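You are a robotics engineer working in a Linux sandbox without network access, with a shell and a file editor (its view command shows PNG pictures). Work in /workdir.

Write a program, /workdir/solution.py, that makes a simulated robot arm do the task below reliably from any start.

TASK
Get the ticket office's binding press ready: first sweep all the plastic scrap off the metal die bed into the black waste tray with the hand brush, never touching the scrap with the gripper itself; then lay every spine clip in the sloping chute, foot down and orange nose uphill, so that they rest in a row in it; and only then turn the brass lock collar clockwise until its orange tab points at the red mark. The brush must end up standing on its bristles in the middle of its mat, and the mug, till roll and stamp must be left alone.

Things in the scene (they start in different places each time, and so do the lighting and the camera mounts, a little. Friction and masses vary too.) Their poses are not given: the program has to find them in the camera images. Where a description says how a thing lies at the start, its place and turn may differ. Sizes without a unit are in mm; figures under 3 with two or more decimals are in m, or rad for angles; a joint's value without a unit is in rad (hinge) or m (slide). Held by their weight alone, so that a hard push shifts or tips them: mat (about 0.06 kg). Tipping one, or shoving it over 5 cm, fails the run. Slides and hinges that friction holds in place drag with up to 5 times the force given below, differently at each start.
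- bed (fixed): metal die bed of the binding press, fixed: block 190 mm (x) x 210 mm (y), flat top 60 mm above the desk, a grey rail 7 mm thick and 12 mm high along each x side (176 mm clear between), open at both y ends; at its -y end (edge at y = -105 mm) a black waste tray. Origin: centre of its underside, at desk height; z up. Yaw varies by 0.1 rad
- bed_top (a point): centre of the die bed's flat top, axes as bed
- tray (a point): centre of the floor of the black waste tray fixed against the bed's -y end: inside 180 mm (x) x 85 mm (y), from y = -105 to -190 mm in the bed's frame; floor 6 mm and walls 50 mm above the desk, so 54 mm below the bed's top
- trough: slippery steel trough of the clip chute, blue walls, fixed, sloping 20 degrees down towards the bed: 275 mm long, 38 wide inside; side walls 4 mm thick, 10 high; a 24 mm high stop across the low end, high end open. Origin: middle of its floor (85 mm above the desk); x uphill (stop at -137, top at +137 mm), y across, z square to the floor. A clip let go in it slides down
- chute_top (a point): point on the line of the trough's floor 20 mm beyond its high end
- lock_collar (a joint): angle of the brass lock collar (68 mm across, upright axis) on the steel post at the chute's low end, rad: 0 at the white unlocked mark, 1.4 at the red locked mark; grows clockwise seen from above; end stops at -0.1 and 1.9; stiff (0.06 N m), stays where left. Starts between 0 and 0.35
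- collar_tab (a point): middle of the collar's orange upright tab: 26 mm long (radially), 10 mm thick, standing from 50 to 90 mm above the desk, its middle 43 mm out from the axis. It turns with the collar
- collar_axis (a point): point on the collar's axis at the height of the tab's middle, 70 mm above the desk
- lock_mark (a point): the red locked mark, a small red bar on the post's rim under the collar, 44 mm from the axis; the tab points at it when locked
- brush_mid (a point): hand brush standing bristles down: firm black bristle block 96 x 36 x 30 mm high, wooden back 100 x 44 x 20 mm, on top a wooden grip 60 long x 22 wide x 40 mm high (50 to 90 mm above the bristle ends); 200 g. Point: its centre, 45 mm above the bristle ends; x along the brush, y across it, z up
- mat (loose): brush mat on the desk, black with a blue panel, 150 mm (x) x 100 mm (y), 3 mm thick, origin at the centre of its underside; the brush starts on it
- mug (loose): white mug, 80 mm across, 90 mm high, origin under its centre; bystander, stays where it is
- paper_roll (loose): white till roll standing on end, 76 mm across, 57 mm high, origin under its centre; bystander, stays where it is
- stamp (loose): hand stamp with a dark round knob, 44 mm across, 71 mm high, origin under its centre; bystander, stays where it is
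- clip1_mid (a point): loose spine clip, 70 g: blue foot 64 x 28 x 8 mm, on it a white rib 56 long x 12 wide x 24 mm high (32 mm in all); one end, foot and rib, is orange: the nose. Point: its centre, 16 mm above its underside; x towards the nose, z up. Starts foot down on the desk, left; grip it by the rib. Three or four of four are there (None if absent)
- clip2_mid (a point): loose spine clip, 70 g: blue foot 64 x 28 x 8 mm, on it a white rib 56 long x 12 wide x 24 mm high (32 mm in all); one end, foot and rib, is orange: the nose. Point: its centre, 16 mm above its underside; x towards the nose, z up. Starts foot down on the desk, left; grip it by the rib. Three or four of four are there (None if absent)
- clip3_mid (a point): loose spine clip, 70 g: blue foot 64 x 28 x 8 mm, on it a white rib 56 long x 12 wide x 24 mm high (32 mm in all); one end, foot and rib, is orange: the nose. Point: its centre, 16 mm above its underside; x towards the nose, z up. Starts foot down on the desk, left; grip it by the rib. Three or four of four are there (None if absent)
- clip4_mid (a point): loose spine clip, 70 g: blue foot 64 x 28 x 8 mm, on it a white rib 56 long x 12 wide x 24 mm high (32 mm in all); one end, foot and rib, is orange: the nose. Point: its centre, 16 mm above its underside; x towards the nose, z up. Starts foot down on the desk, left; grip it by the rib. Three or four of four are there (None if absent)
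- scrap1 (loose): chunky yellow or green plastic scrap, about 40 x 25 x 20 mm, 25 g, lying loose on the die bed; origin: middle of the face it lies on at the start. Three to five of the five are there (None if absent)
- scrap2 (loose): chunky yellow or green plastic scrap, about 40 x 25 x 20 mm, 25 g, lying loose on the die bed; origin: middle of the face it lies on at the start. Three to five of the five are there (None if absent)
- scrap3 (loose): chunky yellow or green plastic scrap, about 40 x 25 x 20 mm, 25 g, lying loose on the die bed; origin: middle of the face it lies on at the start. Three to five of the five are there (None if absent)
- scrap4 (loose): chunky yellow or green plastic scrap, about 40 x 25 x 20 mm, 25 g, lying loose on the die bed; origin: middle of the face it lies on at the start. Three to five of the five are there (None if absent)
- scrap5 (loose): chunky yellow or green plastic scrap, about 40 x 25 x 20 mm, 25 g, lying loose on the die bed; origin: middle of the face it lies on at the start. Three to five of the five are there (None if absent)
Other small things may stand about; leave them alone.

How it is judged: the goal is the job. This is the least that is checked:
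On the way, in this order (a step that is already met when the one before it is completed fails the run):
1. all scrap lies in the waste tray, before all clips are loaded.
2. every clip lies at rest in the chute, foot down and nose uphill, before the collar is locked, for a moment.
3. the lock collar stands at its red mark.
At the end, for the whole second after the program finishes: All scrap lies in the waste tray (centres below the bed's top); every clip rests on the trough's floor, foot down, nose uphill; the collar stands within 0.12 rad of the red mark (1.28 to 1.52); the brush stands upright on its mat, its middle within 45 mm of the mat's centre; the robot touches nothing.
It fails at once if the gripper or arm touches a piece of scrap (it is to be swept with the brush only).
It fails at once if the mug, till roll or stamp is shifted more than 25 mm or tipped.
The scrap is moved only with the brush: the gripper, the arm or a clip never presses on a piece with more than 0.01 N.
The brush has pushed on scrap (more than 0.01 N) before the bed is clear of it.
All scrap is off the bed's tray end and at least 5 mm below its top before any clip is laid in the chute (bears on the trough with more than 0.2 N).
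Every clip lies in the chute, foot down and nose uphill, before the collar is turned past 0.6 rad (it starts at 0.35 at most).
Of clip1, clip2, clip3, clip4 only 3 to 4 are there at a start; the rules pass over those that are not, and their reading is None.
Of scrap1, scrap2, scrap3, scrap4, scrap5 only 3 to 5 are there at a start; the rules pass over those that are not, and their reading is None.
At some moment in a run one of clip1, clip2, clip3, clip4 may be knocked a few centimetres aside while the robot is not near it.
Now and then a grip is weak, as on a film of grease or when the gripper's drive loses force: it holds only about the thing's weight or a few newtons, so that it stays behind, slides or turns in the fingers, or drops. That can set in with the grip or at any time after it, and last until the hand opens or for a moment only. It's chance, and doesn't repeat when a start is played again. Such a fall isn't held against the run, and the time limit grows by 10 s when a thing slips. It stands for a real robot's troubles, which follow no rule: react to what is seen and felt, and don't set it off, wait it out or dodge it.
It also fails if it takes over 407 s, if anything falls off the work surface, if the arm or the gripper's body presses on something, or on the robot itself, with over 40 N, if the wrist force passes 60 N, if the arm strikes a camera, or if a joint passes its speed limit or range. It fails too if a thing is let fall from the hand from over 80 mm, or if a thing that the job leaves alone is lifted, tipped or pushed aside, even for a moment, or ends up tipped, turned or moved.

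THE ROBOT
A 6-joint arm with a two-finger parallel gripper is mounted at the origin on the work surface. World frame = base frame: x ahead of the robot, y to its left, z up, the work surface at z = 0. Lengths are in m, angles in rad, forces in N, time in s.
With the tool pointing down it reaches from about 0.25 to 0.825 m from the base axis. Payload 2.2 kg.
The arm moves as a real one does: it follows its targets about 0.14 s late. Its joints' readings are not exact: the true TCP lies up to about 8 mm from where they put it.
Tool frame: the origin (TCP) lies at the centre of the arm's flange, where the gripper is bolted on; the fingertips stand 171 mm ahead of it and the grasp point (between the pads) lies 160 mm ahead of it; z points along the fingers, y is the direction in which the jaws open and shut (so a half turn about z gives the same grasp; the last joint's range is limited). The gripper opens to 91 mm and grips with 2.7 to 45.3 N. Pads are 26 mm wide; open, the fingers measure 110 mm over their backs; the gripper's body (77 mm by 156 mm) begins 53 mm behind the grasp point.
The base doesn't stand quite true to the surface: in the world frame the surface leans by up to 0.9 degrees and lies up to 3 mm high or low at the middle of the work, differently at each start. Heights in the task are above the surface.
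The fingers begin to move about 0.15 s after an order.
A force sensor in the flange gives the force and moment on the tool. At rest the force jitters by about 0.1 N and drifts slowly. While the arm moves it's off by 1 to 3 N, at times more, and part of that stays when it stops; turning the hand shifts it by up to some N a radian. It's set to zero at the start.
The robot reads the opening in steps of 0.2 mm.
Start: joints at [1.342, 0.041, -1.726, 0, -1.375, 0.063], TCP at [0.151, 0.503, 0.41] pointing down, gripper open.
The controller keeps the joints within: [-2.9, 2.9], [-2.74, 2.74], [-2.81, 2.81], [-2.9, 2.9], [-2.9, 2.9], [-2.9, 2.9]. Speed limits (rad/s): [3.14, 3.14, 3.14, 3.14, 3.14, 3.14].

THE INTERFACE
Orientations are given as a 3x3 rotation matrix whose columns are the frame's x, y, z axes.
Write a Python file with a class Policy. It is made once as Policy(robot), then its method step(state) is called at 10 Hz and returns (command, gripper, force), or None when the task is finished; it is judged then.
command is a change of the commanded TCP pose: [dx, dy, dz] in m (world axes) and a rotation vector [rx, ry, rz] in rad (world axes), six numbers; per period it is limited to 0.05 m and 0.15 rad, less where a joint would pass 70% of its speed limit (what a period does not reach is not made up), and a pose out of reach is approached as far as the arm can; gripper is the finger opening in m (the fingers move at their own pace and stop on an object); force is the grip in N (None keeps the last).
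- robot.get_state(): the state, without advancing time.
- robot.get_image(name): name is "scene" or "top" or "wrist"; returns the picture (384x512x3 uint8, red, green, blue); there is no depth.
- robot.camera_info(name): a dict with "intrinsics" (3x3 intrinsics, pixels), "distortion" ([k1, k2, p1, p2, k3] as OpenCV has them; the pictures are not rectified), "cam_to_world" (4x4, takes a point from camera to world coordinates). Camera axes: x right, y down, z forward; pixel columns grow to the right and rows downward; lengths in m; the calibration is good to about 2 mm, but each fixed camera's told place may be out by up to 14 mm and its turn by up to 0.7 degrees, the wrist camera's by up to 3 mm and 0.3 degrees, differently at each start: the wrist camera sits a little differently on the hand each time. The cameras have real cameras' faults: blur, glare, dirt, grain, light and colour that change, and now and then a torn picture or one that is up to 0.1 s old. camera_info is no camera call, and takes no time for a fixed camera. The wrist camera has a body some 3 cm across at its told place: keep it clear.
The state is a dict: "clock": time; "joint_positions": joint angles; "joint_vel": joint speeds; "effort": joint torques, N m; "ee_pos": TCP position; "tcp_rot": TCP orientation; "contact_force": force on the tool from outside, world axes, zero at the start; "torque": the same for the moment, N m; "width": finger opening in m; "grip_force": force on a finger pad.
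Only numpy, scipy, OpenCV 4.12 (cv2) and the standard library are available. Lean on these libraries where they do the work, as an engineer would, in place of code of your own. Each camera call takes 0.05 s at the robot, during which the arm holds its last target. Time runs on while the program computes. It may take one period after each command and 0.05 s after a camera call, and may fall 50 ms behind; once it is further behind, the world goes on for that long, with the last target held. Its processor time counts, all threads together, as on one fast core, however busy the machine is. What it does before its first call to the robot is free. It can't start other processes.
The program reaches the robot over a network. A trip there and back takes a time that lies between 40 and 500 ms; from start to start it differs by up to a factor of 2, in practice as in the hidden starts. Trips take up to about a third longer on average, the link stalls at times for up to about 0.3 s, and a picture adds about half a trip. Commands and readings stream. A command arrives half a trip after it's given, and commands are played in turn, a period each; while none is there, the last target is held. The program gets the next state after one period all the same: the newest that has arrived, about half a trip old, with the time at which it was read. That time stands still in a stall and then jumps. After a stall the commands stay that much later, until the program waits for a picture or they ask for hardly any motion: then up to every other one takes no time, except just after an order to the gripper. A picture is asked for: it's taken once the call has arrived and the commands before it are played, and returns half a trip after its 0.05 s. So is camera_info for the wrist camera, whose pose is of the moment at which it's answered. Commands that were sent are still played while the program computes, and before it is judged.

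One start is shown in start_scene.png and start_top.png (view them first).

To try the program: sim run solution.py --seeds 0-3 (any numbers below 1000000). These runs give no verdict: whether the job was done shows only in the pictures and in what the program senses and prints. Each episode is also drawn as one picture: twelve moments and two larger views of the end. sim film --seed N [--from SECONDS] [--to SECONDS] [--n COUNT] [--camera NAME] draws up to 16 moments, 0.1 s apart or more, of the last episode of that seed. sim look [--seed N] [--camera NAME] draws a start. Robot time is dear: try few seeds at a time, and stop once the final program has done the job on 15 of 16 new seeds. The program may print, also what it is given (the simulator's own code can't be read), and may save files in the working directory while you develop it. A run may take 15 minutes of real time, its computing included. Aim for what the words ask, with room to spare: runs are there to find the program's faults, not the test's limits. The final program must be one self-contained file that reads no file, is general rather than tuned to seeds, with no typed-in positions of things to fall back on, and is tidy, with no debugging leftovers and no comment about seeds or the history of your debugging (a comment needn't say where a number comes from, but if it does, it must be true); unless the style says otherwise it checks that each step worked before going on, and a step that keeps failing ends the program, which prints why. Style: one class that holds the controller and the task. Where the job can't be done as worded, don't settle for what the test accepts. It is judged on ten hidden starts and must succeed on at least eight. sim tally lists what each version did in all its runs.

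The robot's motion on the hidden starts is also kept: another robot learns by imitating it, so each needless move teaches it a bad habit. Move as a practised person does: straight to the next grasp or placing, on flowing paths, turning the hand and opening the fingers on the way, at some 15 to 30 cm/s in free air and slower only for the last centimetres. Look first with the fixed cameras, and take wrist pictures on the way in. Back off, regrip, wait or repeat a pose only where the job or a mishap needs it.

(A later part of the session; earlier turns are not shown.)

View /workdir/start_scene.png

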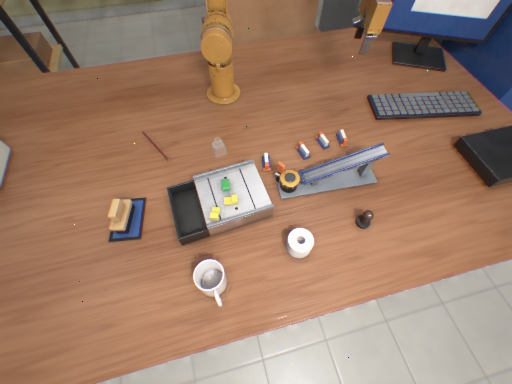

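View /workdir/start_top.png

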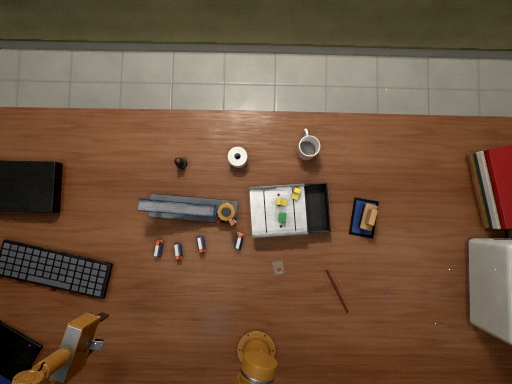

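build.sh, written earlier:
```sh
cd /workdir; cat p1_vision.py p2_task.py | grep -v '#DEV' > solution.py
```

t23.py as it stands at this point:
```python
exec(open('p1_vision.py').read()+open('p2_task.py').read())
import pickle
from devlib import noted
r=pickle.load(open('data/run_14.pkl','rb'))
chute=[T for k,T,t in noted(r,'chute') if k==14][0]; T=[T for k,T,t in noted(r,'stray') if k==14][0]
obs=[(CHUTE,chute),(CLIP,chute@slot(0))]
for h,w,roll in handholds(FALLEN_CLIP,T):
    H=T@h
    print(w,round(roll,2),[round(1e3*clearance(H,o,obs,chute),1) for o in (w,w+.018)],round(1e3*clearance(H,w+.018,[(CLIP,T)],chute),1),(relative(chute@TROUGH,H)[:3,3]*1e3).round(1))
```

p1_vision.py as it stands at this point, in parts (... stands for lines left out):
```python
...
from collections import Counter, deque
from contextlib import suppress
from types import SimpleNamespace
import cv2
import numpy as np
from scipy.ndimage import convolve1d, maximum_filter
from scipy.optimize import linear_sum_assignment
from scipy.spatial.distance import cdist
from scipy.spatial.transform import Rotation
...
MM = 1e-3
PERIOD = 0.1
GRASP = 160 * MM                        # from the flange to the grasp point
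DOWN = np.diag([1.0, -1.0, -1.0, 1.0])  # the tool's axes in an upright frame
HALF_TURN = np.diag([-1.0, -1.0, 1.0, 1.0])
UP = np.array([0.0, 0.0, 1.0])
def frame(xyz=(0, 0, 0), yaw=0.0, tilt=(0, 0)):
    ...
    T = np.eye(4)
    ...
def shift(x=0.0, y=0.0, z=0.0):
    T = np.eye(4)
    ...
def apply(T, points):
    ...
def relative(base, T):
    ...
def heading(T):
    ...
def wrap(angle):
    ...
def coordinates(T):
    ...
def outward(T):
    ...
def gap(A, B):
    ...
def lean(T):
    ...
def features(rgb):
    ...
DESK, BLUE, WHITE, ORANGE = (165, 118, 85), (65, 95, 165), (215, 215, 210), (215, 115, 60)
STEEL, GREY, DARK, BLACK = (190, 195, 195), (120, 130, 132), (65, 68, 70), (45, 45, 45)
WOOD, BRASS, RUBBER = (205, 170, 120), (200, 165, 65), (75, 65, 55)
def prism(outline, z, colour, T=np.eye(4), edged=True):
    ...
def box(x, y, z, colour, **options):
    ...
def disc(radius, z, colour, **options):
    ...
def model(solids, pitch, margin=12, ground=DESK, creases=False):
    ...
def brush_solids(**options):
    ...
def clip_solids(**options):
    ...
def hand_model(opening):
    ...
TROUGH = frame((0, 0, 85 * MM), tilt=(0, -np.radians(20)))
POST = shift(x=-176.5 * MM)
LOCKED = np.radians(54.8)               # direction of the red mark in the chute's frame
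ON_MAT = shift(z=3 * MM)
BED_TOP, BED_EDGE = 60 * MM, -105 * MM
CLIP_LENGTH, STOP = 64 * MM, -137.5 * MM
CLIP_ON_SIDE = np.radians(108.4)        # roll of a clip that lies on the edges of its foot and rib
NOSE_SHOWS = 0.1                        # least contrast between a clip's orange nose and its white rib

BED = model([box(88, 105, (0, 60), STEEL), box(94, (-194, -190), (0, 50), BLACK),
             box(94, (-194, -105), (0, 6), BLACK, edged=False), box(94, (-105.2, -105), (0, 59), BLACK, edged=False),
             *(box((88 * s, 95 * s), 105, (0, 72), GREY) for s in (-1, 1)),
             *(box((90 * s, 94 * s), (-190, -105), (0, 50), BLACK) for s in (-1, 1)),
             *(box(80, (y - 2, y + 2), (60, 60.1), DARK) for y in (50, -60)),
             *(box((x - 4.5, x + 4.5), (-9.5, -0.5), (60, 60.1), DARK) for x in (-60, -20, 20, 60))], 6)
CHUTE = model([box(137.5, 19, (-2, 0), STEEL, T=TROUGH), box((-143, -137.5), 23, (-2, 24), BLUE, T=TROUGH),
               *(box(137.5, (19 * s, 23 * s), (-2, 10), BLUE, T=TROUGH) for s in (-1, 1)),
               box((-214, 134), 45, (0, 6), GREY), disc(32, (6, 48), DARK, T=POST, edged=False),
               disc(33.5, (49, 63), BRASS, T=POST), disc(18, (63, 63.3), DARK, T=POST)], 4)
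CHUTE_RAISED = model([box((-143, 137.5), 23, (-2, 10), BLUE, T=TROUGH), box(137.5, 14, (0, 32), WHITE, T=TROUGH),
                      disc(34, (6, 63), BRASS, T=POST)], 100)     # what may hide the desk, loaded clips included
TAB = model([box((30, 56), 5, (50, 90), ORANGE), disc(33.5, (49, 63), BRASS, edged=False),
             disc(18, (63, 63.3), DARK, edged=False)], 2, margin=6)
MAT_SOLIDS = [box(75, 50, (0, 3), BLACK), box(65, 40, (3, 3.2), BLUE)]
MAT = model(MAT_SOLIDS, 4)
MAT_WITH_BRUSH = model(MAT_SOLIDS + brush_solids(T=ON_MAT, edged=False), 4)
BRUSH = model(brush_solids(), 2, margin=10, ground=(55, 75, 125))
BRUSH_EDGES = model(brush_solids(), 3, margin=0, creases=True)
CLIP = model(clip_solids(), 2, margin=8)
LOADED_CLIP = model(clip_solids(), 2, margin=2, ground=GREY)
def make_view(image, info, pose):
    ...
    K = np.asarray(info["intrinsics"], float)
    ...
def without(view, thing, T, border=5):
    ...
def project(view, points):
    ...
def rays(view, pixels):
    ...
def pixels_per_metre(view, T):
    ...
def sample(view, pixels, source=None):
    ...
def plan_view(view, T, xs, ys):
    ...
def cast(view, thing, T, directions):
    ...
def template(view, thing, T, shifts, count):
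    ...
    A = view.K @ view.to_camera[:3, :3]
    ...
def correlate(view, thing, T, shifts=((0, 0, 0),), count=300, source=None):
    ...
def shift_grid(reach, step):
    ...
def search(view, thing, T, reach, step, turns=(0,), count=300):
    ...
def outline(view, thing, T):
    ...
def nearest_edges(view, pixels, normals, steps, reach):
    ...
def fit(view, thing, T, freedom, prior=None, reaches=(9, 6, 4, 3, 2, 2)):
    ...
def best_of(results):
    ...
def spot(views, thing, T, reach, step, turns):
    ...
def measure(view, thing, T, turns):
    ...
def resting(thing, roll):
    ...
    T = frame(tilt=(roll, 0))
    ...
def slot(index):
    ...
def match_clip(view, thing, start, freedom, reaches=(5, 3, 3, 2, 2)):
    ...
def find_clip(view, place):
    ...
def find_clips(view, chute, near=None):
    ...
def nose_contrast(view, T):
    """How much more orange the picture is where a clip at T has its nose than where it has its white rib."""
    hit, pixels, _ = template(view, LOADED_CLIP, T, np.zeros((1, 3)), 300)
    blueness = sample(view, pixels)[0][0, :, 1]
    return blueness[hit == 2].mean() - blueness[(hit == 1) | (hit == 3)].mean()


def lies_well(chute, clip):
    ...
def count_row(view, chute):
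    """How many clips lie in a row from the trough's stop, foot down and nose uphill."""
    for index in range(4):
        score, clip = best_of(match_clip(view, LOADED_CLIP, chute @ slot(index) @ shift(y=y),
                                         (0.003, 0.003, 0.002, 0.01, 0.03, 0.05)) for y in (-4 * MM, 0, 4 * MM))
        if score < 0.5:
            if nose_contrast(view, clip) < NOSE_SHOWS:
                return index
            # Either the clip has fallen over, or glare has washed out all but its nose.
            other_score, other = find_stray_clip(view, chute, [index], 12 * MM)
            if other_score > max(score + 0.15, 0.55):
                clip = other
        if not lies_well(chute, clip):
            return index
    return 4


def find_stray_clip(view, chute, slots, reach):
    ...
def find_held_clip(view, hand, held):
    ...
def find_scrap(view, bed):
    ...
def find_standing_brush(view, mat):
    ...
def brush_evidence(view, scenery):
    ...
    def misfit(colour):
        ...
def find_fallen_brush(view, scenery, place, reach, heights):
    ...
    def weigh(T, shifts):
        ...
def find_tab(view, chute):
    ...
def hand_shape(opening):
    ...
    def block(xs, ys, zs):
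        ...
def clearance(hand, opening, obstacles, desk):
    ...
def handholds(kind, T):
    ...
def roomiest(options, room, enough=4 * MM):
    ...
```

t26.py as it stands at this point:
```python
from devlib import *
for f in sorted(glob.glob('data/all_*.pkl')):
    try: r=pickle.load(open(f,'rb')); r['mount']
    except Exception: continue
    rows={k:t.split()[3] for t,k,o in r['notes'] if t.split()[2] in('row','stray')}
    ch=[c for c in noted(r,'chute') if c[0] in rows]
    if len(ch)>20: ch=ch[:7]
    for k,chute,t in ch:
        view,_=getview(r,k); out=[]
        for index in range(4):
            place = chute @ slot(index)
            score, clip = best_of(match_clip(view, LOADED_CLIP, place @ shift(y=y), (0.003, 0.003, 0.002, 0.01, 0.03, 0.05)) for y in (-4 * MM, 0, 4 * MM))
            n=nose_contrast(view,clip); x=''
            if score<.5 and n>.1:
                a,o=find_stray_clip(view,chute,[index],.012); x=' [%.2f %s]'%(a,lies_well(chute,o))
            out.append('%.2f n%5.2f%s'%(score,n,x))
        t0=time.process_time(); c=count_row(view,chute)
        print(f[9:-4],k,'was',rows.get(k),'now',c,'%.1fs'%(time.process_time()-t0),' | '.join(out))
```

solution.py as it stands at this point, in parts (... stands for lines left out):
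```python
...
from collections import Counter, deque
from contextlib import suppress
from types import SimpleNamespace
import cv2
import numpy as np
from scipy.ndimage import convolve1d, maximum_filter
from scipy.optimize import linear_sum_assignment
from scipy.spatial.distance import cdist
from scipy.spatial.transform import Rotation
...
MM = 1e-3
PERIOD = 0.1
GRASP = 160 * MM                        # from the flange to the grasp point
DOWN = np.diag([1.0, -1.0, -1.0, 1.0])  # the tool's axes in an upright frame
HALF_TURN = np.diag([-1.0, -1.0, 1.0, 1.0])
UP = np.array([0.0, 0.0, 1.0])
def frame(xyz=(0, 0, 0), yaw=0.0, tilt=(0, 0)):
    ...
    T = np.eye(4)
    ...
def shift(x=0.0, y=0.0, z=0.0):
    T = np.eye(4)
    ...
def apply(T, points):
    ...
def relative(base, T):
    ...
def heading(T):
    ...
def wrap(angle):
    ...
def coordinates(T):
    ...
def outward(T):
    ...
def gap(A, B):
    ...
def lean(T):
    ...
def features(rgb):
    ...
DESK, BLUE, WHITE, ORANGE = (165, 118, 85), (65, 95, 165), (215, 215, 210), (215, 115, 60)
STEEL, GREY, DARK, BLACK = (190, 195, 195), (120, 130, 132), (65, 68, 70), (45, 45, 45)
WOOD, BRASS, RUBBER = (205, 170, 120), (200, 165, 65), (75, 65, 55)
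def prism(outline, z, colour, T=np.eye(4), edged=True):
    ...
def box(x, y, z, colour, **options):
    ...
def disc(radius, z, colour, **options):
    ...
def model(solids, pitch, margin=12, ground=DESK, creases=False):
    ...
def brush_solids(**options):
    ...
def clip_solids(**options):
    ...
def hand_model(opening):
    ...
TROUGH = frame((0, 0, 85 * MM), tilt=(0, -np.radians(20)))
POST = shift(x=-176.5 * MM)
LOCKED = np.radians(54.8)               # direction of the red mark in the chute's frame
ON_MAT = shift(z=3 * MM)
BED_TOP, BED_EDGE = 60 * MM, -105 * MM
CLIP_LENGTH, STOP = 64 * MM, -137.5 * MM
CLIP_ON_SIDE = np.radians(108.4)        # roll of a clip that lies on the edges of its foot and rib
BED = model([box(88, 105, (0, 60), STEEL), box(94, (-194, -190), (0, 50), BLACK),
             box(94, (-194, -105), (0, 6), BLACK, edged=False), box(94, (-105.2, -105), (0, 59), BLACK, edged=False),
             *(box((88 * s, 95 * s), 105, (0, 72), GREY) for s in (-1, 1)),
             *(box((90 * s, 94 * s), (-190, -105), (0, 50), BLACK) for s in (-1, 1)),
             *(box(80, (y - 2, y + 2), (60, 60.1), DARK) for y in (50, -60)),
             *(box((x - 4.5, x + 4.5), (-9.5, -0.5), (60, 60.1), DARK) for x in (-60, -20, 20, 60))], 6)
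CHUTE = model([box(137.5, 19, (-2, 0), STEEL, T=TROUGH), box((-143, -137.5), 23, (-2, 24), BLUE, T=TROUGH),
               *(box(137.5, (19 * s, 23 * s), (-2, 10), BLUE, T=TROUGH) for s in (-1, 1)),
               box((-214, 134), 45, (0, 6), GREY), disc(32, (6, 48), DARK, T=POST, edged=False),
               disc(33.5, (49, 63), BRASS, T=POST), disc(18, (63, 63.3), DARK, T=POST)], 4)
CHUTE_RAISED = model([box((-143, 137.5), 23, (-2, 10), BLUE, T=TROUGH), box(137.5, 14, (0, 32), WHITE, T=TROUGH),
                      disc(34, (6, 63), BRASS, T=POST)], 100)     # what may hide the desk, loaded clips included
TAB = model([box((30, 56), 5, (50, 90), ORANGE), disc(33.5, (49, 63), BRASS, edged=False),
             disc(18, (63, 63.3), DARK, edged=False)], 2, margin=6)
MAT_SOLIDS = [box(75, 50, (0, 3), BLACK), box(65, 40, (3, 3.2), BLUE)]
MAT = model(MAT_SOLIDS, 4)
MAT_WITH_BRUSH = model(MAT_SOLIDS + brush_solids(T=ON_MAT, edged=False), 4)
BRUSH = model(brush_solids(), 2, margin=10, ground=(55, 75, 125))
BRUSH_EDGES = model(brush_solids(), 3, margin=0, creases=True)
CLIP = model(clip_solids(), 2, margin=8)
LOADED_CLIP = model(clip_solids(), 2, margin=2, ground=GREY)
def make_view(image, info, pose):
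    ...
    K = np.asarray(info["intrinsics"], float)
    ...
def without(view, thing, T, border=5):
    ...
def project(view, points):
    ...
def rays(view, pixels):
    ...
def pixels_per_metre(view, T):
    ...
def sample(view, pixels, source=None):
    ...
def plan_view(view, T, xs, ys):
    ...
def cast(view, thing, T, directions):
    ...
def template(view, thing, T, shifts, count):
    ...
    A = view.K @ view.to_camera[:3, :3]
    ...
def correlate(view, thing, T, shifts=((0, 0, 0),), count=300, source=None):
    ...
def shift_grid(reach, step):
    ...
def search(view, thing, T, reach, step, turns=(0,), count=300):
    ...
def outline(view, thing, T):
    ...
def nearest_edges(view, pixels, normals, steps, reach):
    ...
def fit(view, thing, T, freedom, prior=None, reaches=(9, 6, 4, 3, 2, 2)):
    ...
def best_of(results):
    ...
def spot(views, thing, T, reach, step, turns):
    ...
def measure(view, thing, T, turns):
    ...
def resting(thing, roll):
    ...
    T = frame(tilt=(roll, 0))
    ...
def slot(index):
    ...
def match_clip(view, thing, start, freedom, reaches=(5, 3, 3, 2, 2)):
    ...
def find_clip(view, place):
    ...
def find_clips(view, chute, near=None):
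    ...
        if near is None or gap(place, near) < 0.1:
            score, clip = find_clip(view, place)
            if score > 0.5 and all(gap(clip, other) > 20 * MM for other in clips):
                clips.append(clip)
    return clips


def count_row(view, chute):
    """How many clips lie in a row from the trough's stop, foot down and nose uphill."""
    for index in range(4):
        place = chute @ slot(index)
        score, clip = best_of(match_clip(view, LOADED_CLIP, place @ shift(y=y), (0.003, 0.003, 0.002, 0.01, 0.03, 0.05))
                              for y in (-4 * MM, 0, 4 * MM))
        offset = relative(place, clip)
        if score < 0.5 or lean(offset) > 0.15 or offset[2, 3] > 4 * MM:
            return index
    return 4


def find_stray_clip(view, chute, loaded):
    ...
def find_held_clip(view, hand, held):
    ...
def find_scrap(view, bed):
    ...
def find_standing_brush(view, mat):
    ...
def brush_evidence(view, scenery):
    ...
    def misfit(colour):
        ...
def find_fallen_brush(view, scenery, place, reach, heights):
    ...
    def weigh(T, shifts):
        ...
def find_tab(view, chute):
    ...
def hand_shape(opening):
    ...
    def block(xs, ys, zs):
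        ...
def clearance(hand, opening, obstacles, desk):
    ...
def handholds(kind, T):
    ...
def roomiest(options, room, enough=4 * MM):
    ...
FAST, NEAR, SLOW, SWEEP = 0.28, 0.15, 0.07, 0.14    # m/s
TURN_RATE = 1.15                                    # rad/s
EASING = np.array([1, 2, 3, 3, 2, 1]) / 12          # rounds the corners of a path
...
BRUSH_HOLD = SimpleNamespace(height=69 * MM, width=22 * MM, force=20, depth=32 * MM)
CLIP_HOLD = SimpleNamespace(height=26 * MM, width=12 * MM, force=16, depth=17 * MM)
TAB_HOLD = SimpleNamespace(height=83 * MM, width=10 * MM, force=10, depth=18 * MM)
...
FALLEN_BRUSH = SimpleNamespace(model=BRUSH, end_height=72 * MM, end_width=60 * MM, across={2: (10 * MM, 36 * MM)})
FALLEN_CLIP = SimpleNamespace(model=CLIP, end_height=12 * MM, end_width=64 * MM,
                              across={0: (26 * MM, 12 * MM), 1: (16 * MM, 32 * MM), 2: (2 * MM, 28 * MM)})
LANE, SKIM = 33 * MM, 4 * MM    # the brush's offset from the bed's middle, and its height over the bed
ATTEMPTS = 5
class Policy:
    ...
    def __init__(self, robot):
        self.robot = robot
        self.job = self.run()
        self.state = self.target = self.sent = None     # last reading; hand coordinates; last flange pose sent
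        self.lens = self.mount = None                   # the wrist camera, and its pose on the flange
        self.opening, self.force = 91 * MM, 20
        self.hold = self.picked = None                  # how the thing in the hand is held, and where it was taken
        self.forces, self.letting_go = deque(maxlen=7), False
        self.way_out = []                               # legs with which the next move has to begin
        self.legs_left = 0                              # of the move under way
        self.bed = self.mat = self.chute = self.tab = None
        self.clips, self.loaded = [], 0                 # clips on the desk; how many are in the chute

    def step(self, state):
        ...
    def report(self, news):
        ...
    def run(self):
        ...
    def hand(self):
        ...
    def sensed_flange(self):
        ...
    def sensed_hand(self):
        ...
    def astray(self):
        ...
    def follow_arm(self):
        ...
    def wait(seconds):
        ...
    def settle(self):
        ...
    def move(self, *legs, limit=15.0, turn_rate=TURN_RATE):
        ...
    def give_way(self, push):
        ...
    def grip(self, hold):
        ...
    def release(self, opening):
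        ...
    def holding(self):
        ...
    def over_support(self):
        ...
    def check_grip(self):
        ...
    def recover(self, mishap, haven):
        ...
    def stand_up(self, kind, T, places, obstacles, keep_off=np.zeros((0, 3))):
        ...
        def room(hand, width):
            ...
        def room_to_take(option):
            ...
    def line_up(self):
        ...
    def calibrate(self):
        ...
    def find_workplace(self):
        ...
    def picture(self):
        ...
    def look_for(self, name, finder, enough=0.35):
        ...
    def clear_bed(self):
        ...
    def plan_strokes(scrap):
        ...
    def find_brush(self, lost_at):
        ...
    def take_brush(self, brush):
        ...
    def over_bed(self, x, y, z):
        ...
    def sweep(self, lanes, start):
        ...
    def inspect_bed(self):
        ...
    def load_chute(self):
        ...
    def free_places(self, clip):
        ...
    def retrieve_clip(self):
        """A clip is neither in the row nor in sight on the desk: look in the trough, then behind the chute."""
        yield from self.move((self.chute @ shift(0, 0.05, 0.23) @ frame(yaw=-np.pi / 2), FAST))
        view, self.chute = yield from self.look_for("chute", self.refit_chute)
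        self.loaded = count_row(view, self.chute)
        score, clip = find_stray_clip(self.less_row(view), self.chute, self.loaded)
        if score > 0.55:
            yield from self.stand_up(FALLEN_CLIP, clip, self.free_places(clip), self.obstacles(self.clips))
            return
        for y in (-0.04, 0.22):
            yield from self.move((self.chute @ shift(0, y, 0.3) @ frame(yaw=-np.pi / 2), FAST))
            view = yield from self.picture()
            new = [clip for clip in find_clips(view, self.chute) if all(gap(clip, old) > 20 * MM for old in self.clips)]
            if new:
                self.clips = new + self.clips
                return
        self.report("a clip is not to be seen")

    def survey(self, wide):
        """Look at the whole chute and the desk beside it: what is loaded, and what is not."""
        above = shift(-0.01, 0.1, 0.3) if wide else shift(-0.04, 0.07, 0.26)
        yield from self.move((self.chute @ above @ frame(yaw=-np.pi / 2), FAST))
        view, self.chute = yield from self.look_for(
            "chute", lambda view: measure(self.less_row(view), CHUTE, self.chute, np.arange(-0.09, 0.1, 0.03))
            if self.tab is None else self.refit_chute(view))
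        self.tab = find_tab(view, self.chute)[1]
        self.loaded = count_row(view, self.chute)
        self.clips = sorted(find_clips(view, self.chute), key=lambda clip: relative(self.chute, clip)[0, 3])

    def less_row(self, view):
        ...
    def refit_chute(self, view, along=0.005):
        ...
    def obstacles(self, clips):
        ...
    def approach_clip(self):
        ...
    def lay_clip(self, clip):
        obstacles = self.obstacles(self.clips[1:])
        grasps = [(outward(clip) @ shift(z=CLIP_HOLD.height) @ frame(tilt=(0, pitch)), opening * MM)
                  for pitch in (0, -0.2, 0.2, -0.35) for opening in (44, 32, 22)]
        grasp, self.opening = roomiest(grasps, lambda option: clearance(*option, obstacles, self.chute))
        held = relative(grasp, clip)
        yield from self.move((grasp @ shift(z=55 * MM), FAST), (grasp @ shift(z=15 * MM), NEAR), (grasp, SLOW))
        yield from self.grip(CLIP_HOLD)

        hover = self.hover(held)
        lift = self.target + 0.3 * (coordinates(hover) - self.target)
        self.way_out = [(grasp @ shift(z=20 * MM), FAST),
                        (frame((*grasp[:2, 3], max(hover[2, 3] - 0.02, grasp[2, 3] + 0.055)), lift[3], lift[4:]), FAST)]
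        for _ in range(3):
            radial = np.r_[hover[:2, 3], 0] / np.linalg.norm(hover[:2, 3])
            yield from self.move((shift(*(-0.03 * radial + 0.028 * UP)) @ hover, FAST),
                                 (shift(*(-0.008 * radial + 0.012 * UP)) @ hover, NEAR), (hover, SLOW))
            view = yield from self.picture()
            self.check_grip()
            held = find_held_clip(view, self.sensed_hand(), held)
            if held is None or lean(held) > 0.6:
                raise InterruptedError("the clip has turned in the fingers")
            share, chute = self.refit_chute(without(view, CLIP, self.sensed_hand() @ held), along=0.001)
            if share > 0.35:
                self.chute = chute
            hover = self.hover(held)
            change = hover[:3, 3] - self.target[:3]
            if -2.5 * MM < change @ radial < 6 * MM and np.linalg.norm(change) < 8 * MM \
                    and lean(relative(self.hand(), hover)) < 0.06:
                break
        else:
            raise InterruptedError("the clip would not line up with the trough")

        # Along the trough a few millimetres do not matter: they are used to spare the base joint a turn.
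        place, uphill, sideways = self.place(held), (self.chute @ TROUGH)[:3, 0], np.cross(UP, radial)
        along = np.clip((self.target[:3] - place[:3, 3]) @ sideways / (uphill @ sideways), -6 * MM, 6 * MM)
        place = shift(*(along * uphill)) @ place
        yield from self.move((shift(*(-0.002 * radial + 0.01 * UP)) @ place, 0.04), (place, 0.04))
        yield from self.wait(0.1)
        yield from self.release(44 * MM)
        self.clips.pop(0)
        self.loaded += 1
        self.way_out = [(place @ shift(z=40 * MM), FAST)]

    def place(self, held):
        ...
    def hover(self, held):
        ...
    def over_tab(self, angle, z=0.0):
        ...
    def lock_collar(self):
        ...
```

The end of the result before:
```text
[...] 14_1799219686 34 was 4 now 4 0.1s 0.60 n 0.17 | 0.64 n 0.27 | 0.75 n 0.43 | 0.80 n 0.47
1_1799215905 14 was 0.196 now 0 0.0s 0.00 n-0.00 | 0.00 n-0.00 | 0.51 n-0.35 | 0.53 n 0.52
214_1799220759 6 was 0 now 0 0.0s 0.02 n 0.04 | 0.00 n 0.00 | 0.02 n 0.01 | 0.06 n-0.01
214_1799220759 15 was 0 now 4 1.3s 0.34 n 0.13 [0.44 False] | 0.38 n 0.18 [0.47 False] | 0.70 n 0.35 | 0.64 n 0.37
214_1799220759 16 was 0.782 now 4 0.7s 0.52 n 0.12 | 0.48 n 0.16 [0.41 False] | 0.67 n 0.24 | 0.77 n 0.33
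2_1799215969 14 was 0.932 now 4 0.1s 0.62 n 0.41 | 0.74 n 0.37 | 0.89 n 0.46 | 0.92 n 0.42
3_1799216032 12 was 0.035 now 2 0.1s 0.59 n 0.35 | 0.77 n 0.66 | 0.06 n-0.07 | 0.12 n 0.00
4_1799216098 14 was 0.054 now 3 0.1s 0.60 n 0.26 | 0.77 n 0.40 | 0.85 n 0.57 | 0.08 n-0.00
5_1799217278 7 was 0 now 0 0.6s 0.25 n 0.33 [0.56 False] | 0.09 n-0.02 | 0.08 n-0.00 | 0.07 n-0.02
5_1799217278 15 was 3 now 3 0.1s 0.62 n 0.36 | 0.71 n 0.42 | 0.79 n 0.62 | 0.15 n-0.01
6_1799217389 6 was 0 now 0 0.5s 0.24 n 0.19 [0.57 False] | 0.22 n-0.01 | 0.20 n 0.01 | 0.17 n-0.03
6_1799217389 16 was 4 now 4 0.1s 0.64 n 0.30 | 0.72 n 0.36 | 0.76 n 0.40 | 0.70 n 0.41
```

```bash
cd /workdir; python3 - <<'E'
s=open('p1_vision.py').read()
s=s.replace("return blueness[hit == 2].mean() - blueness[(hit == 1) | (hit == 3)].mean()","return np.percentile(blueness[hit == 2], 30) - np.percentile(blueness[(hit == 1) | (hit == 3)], 30)")
open('p1_vision.py','w').write(s)
E
python3 t26.py
```

```text
0_1799215680 14 was 0.228 now 0 0.0s 0.00 n 0.00 | 0.00 n 0.00 | 0.46 n 0.00 | 0.29 n 0.39 [0.66 False]
100_1799218313 6 was 0 now 0 0.0s 0.25 n 0.05 | 0.24 n 0.00 | 0.21 n-0.03 | 0.19 n 0.00
100_1799218313 13 was 3 now 3 0.1s 0.66 n 0.60 | 0.69 n 0.60 | 0.72 n 0.61 | 0.13 n 0.00
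11_1799218472 3 was 0 now 0 0.0s 0.30 n 0.03 | 0.37 n 0.03 | 0.32 n 0.01 | 0.28 n-0.03
11_1799218472 5 was 0 now 0 0.0s 0.28 n 0.03 | 0.31 n 0.04 | 0.35 n 0.01 | 0.24 n-0.02
11_1799218472 9 was 1 now 1 0.0s 0.71 n 0.60 | 0.32 n-0.01 | 0.37 n 0.01 | 0.29 n-0.02
11_1799218472 14 was 2 now 2 0.1s 0.65 n 0.53 | 0.72 n 0.57 | 0.26 n 0.01 | 0.23 n-0.03
11_1799218472 16 was 2 now 2 0.1s 0.63 n 0.52 | 0.75 n 0.57 | 0.29 n 0.00 | 0.26 n-0.02
11_1799218472 19 was 3 now 3 0.1s 0.60 n 0.51 | 0.65 n 0.52 | 0.72 n 0.58 | 0.11 n-0.05
14_1799219032 3 was 0 now 0 0.0s 0.15 n 0.02 | 0.09 n 0.01 | 0.12 n 0.01 | 0.09 n-0.00
14_1799219032 6 was 0 now 0 0.0s 0.08 n 0.03 | 0.29 n 0.02 | 0.19 n 0.01 | 0.04 n-0.00
14_1799219032 8 was 0 now 0 0.0s 0.09 n 0.03 | 0.29 n 0.02 | 0.06 n 0.01 | 0.10 n-0.01
14_1799219032 13 was 1 now 1 0.6s 0.56 n 0.46 | 0.47 n 0.34 [0.77 False] | 0.15 n 0.01 | 0.09 n-0.01
14_1799219032 14 was 0.783 now 1 0.6s 0.61 n 0.38 | 0.25 n 0.27 [0.73 False] | 0.13 n-0.01 | 0.12 n-0.00
14_1799219032 15 was 1 now 1 0.6s 0.58 n 0.50 | 0.44 n 0.30 [0.77 False] | 0.13 n 0.01 | 0.16 n-0.01
14_1799219032 16 was 0.765 now 1 0.6s 0.60 n 0.38 | 0.26 n 0.28 [0.74 False] | 0.12 n-0.00 | 0.12 n-0.00
14_1799219289 3 was 0 now 0 0.0s 0.16 n 0.03 | 0.11 n 0.01 | 0.12 n 0.01 | 0.09 n-0.00
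14_1799219289 6 was 1 now 1 0.0s 0.79 n 0.56 | 0.07 n-0.28 | 0.18 n 0.01 | 0.04 n-0.01
14_1799219289 9 was 1 now 1 0.0s 0.56 n 0.42 | 0.33 n 0.05 | 0.13 n 0.01 | 0.15 n-0.01
14_1799219289 10 was 0.872 now 1 1.3s 0.50 n 0.24 [0.54 False] | 0.17 n 0.12 [0.87 False] | 0.11 n 0.01 | 0.12 n-0.00
14_1799219686 3 was 0 now 0 0.0s 0.14 n 0.02 | 0.09 n 0.01 | 0.12 n 0.01 | 0.09 n-0.00
14_1799219686 6 was 1 now 1 0.0s 0.76 n 0.55 | 0.06 n-0.23 | 0.18 n 0.01 | 0.04 n-0.01
14_1799219686 9 was 1 now 1 0.6s 0.62 n 0.35 | 0.37 n 0.39 [0.77 False] | 0.16 n 0.01 | 0.10 n-0.01
14_1799219686 10 was 0.841 now 1 0.7s 0.58 n 0.39 | 0.28 n 0.42 [0.79 False] | 0.14 n 0.01 | 0.12 n 0.00
14_1799219686 11 was 1 now 1 0.5s 0.60 n 0.35 | 0.37 n 0.39 [0.77 False] | 0.17 n 0.01 | 0.15 n-0.01
14_1799219686 12 was 0.772 now 1 0.6s 0.56 n 0.28 | 0.30 n 0.30 [0.76 False] | 0.12 n 0.00 | 0.12 n 0.00
14_1799219686 13 was 1 now 1 0.6s 0.62 n 0.35 | 0.35 n 0.40 [0.77 False] | 0.19 n 0.01 | 0.10 n-0.01
14_1799219686 14 was 0.798 now 1 0.6s 0.58 n 0.28 | 0.29 n 0.32 [0.80 False] | 0.12 n 0.01 | 0.12 n-0.00
14_1799219686 15 was 1 now 1 0.0s 0.79 n 0.56 | 0.06 n-0.22 | 0.17 n 0.01 | 0.16 n-0.01
14_1799219686 19 was 2 now 2 0.1s 0.67 n 0.49 | 0.78 n 0.46 | 0.13 n 0.01 | 0.08 n-0.01
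14_1799219686 22 was 2 now 2 0.7s 0.66 n 0.42 | 0.64 n 0.31 | 0.39 n 0.32 [0.76 False] | 0.06 n-0.00
14_1799219686 23 was 0.797 now 2 0.5s 0.61 n 0.49 | 0.62 n 0.31 | 0.23 n 0.42 [0.78 False] | 0.10 n 0.00
14_1799219686 24 was 2 now 2 0.1s 0.68 n 0.42 | 0.68 n 0.30 | 0.23 n-0.01 | 0.07 n-0.00
14_1799219686 25 was 0.785 now 2 0.1s 0.60 n 0.48 | 0.66 n 0.32 | 0.23 n 0.03 | 0.13 n 0.00
14_1799219686 26 was 2 now 2 0.1s 0.68 n 0.46 | 0.77 n 0.44 | 0.13 n 0.00 | 0.12 n-0.01
14_1799219686 28 was 2 now 2 0.1s 0.64 n 0.45 | 0.76 n 0.43 | 0.13 n 0.00 | 0.16 n-0.01
14_1799219686 34 was 4 now 4 0.1s 0.60 n 0.33 | 0.64 n 0.41 | 0.75 n 0.53 | 0.80 n 0.53
1_1799215905 14 was 0.196 now 0 0.0s 0.00 n-0.00 | 0.00 n-0.00 | 0.51 n-0.09 | 0.53 n 0.71
214_1799220759 6 was 0 now 0 0.0s 0.02 n-0.01 | 0.00 n 0.00 | 0.02 n 0.00 | 0.06 n-0.01
214_1799220759 15 was 0 now 4 1.1s 0.34 n 0.14 [0.44 False] | 0.38 n 0.20 [0.47 False] | 0.70 n 0.46 | 0.64 n 0.42
214_1799220759 16 was 0.782 now 4 0.7s 0.52 n 0.10 | 0.48 n 0.15 [0.41 False] | 0.67 n 0.34 | 0.77 n 0.36
2_1799215969 14 was 0.932 now 4 0.1s 0.62 n 0.63 | 0.74 n 0.55 | 0.89 n 0.58 | 0.92 n 0.48
3_1799216032 12 was 0.035 now 2 0.1s 0.59 n 0.66 | 0.77 n 0.75 | 0.06 n-0.01 | 0.12 n 0.00
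4_1799216098 14 was 0.054 now 3 0.1s 0.60 n 0.56 | 0.77 n 0.62 | 0.85 n 0.65 | 0.08 n 0.01
5_1799217278 7 was 0 now 0 0.5s 0.25 n 0.18 [0.56 False] | 0.09 n-0.01 | 0.08 n-0.00 | 0.07 n-0.00
5_1799217278 15 was 3 now 3 0.1s 0.62 n 0.67 | 0.71 n 0.63 | 0.79 n 0.70 | 0.15 n-0.00
6_1799217389 6 was 0 now 0 0.0s 0.24 n 0.06 | 0.22 n-0.00 | 0.20 n 0.03 | 0.17 n-0.00
6_1799217389 16 was 4 now 4 0.1s 0.64 n 0.54 | 0.72 n 0.52 | 0.76 n 0.47 | 0.70 n 0.47
```

```bash
cd /workdir; python3 - <<'E'
s=open('p1_vision.py').read()
s=s.replace('''def count_row(view, chute):
    """How many clips lie in a row from the trough's stop, foot down and nose uphill."""''','''def count_row(view, chute, laid):
    """How many clips lie in a row from the trough's stop, foot down and nose uphill, when `laid` were put there."""''')
s=s.replace("""        if score < 0.5:
            if nose_contrast(view, clip) < NOSE_SHOWS:""","""        if score < 0.55:
            if index >= laid or nose_contrast(view, clip) < NOSE_SHOWS:""")
s=s.replace("NOSE_SHOWS = 0.1    ","NOSE_SHOWS = 0.06   ")
open('p1_vision.py','w').write(s)
s=open('p2_task.py').read()
s=s.replace("count_row(view, self.chute)","count_row(view, self.chute, self.laid)")
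s=s.replace("""        self.loaded += 1
""","""        self.loaded += 1
        self.laid = max(self.laid, self.loaded)
""")
s=s.replace("""        self.clips, self.loaded = [], 0                 # clips on the desk; how many are in the chute
""","""        self.clips = []                                 # on the desk
        self.laid = self.loaded = 0                     # slots of the chute that were filled; that are rightly filled
""")
s=s.replace('''"""A clip is neither in the row nor in sight on the desk: look in the trough, then behind the chute."""''','''"""Fewer than `total` clips are in the row or in sight: look in the trough, then all around the chute."""''')
open('p2_task.py','w').write(s)
E
sed -i 's/c=count_row(view,chute)/c=count_row(view,chute,4 if k>7 else 0)/' t26.py; python3 t26.py | awk '{print $1,$2,$3,$4,$5,$6}' | column -c 200; sh build.sh; awk 'length>120{print FILENAME": "FNR": "length}' solution.py; diff solution_v1.py solution.py; sim run solution.py --seeds 214-214
```

```text
166a167
> NOSE_SHOWS = 0.06                       # least contrast between a clip's orange nose and its white rib
448,449c449,463
< def count_row(view, chute):
<     """How many clips lie in a row from the trough's stop, foot down and nose uphill."""
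---
> def nose_contrast(view, T):
>     """How much more orange the picture is where a clip at T has its nose than where it has its white rib."""
>     hit, pixels, _ = template(view, LOADED_CLIP, T, np.zeros((1, 3)), 300)
>     blueness = sample(view, pixels)[0][0, :, 1]
>     return np.percentile(blueness[hit == 2], 30) - np.percentile(blueness[(hit == 1) | (hit == 3)], 30)
> 
> 
> def lies_well(chute, clip):
>     """Whether a clip lies on the trough's floor, foot down and nose uphill."""
>     offset = relative(chute @ TROUGH, clip)
>     return lean(offset) < 0.25 and offset[0, 0] > 0.9 and offset[2, 3] < 6 * MM
> 
> 
> def count_row(view, chute, laid):
>     """How many clips lie in a row from the trough's stop, foot down and nose uphill, when `laid` were put there."""
451,455c465,474
<         place = chute @ slot(index)
<         score, clip = best_of(match_clip(view, LOADED_CLIP, place @ shift(y=y), (0.003, 0.003, 0.002, 0.01, 0.03, 0.05))
<                               for y in (-4 * MM, 0, 4 * MM))
<         offset = relative(place, clip)
<         if score < 0.5 or lean(offset) > 0.15 or offset[2, 3] > 4 * MM:
---
>         score, clip = best_of(match_clip(view, LOADED_CLIP, chute @ slot(index) @ shift(y=y),
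>                                          (0.003, 0.003, 0.002, 0.01, 0.03, 0.05)) for y in (-4 * MM, 0, 4 * MM))
>         if score < 0.55:
>             if index >= laid or nose_contrast(view, clip) < NOSE_SHOWS:
>                 return index
>             # Either the clip has fallen over, or glare has washed out all but its nose.
>             other_score, other = find_stray_clip(view, chute, [index], 12 * MM)
>             if other_score > max(score + 0.15, 0.55):
>                 clip = other
>         if not lies_well(chute, clip):
460,461c479,480
< def find_stray_clip(view, chute, loaded):
<     """Score and pose of a clip that lies in or on the trough anyhow, apart from the `loaded` good ones."""
---
> def find_stray_clip(view, chute, slots, reach):
>     """Score and pose of a clip that lies anyhow in or on the trough, within `reach` of one of the given slots."""
463c482
<     shifts = [(chute @ TROUGH)[:3, 0] * x + y for x in np.arange(-40, 41, 4) * MM for y in across]
---
>     shifts = [(chute @ TROUGH)[:3, 0] * x + y for x in np.arange(-reach, reach + MM, 4 * MM) for y in across]
465c484
<     for index in range(min(loaded, 3), 4):
---
>     for index in slots:
642c661,662
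<         self.clips, self.loaded = [], 0                 # clips on the desk; how many are in the chute
---
>         self.clips = []                                 # on the desk
>         self.laid = self.loaded = 0                     # slots of the chute that were filled; that are rightly filled
1029c1049
<                     yield from self.retrieve_clip()
---
>                     yield from self.retrieve_clip(total)
1052,1053c1072,1073
<     def retrieve_clip(self):
<         """A clip is neither in the row nor in sight on the desk: look in the trough, then behind the chute."""
---
>     def retrieve_clip(self, total):
>         """Fewer than `total` clips are in the row or in sight: look in the trough, then all around the chute."""
1056,1057c1076,1079
<         self.loaded = count_row(view, self.chute)
<         score, clip = find_stray_clip(self.less_row(view), self.chute, self.loaded)
---
>         self.loaded = count_row(view, self.chute, self.laid)
>         if self.loaded + len(self.clips) >= total:
>             return
>         score, clip = find_stray_clip(self.less_row(view), self.chute, range(self.loaded, 4), 40 * MM)
1059c1081,1085
<             yield from self.stand_up(FALLEN_CLIP, clip, self.free_places(clip), self.obstacles(self.clips))
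---
>             # Whatever lies in the trough has slid down, so the slots below it are taken to be full.
>             row = [T for T in (self.chute @ slot(index) for index in range(self.loaded, 4))
>                    if relative(T, clip)[0, 3] > 45 * MM
>                    or relative(T, clip)[0, 3] < -45 * MM and nose_contrast(view, T) > NOSE_SHOWS]
>             yield from self.stand_up(FALLEN_CLIP, clip, self.free_places(clip), self.obstacles(self.clips + row))
1078c1104
<         self.loaded = count_row(view, self.chute)
---
>         self.loaded = count_row(view, self.chute, self.laid)
1154a1181
>         self.laid = max(self.laid, self.loaded)
seed 214: ran (82.25 s, 2.33 s of it while the program computed)
  peaks (forces smoothed over 0.04 s; joint_speed as a share of its limit): {'wrist_N': 20.91, 'joint_speed': 0.53}
  printed:
    21.4 s: the bed is clear and the brush is back on its mat
    71.3 s: 4 clips lie in the chute
    80.7 s: the collar's tab is 0.00 rad from the red mark
seed 214 drawn, picture: /workdir/pics/film_61_214.png
1 run
bash: column: command not found
```

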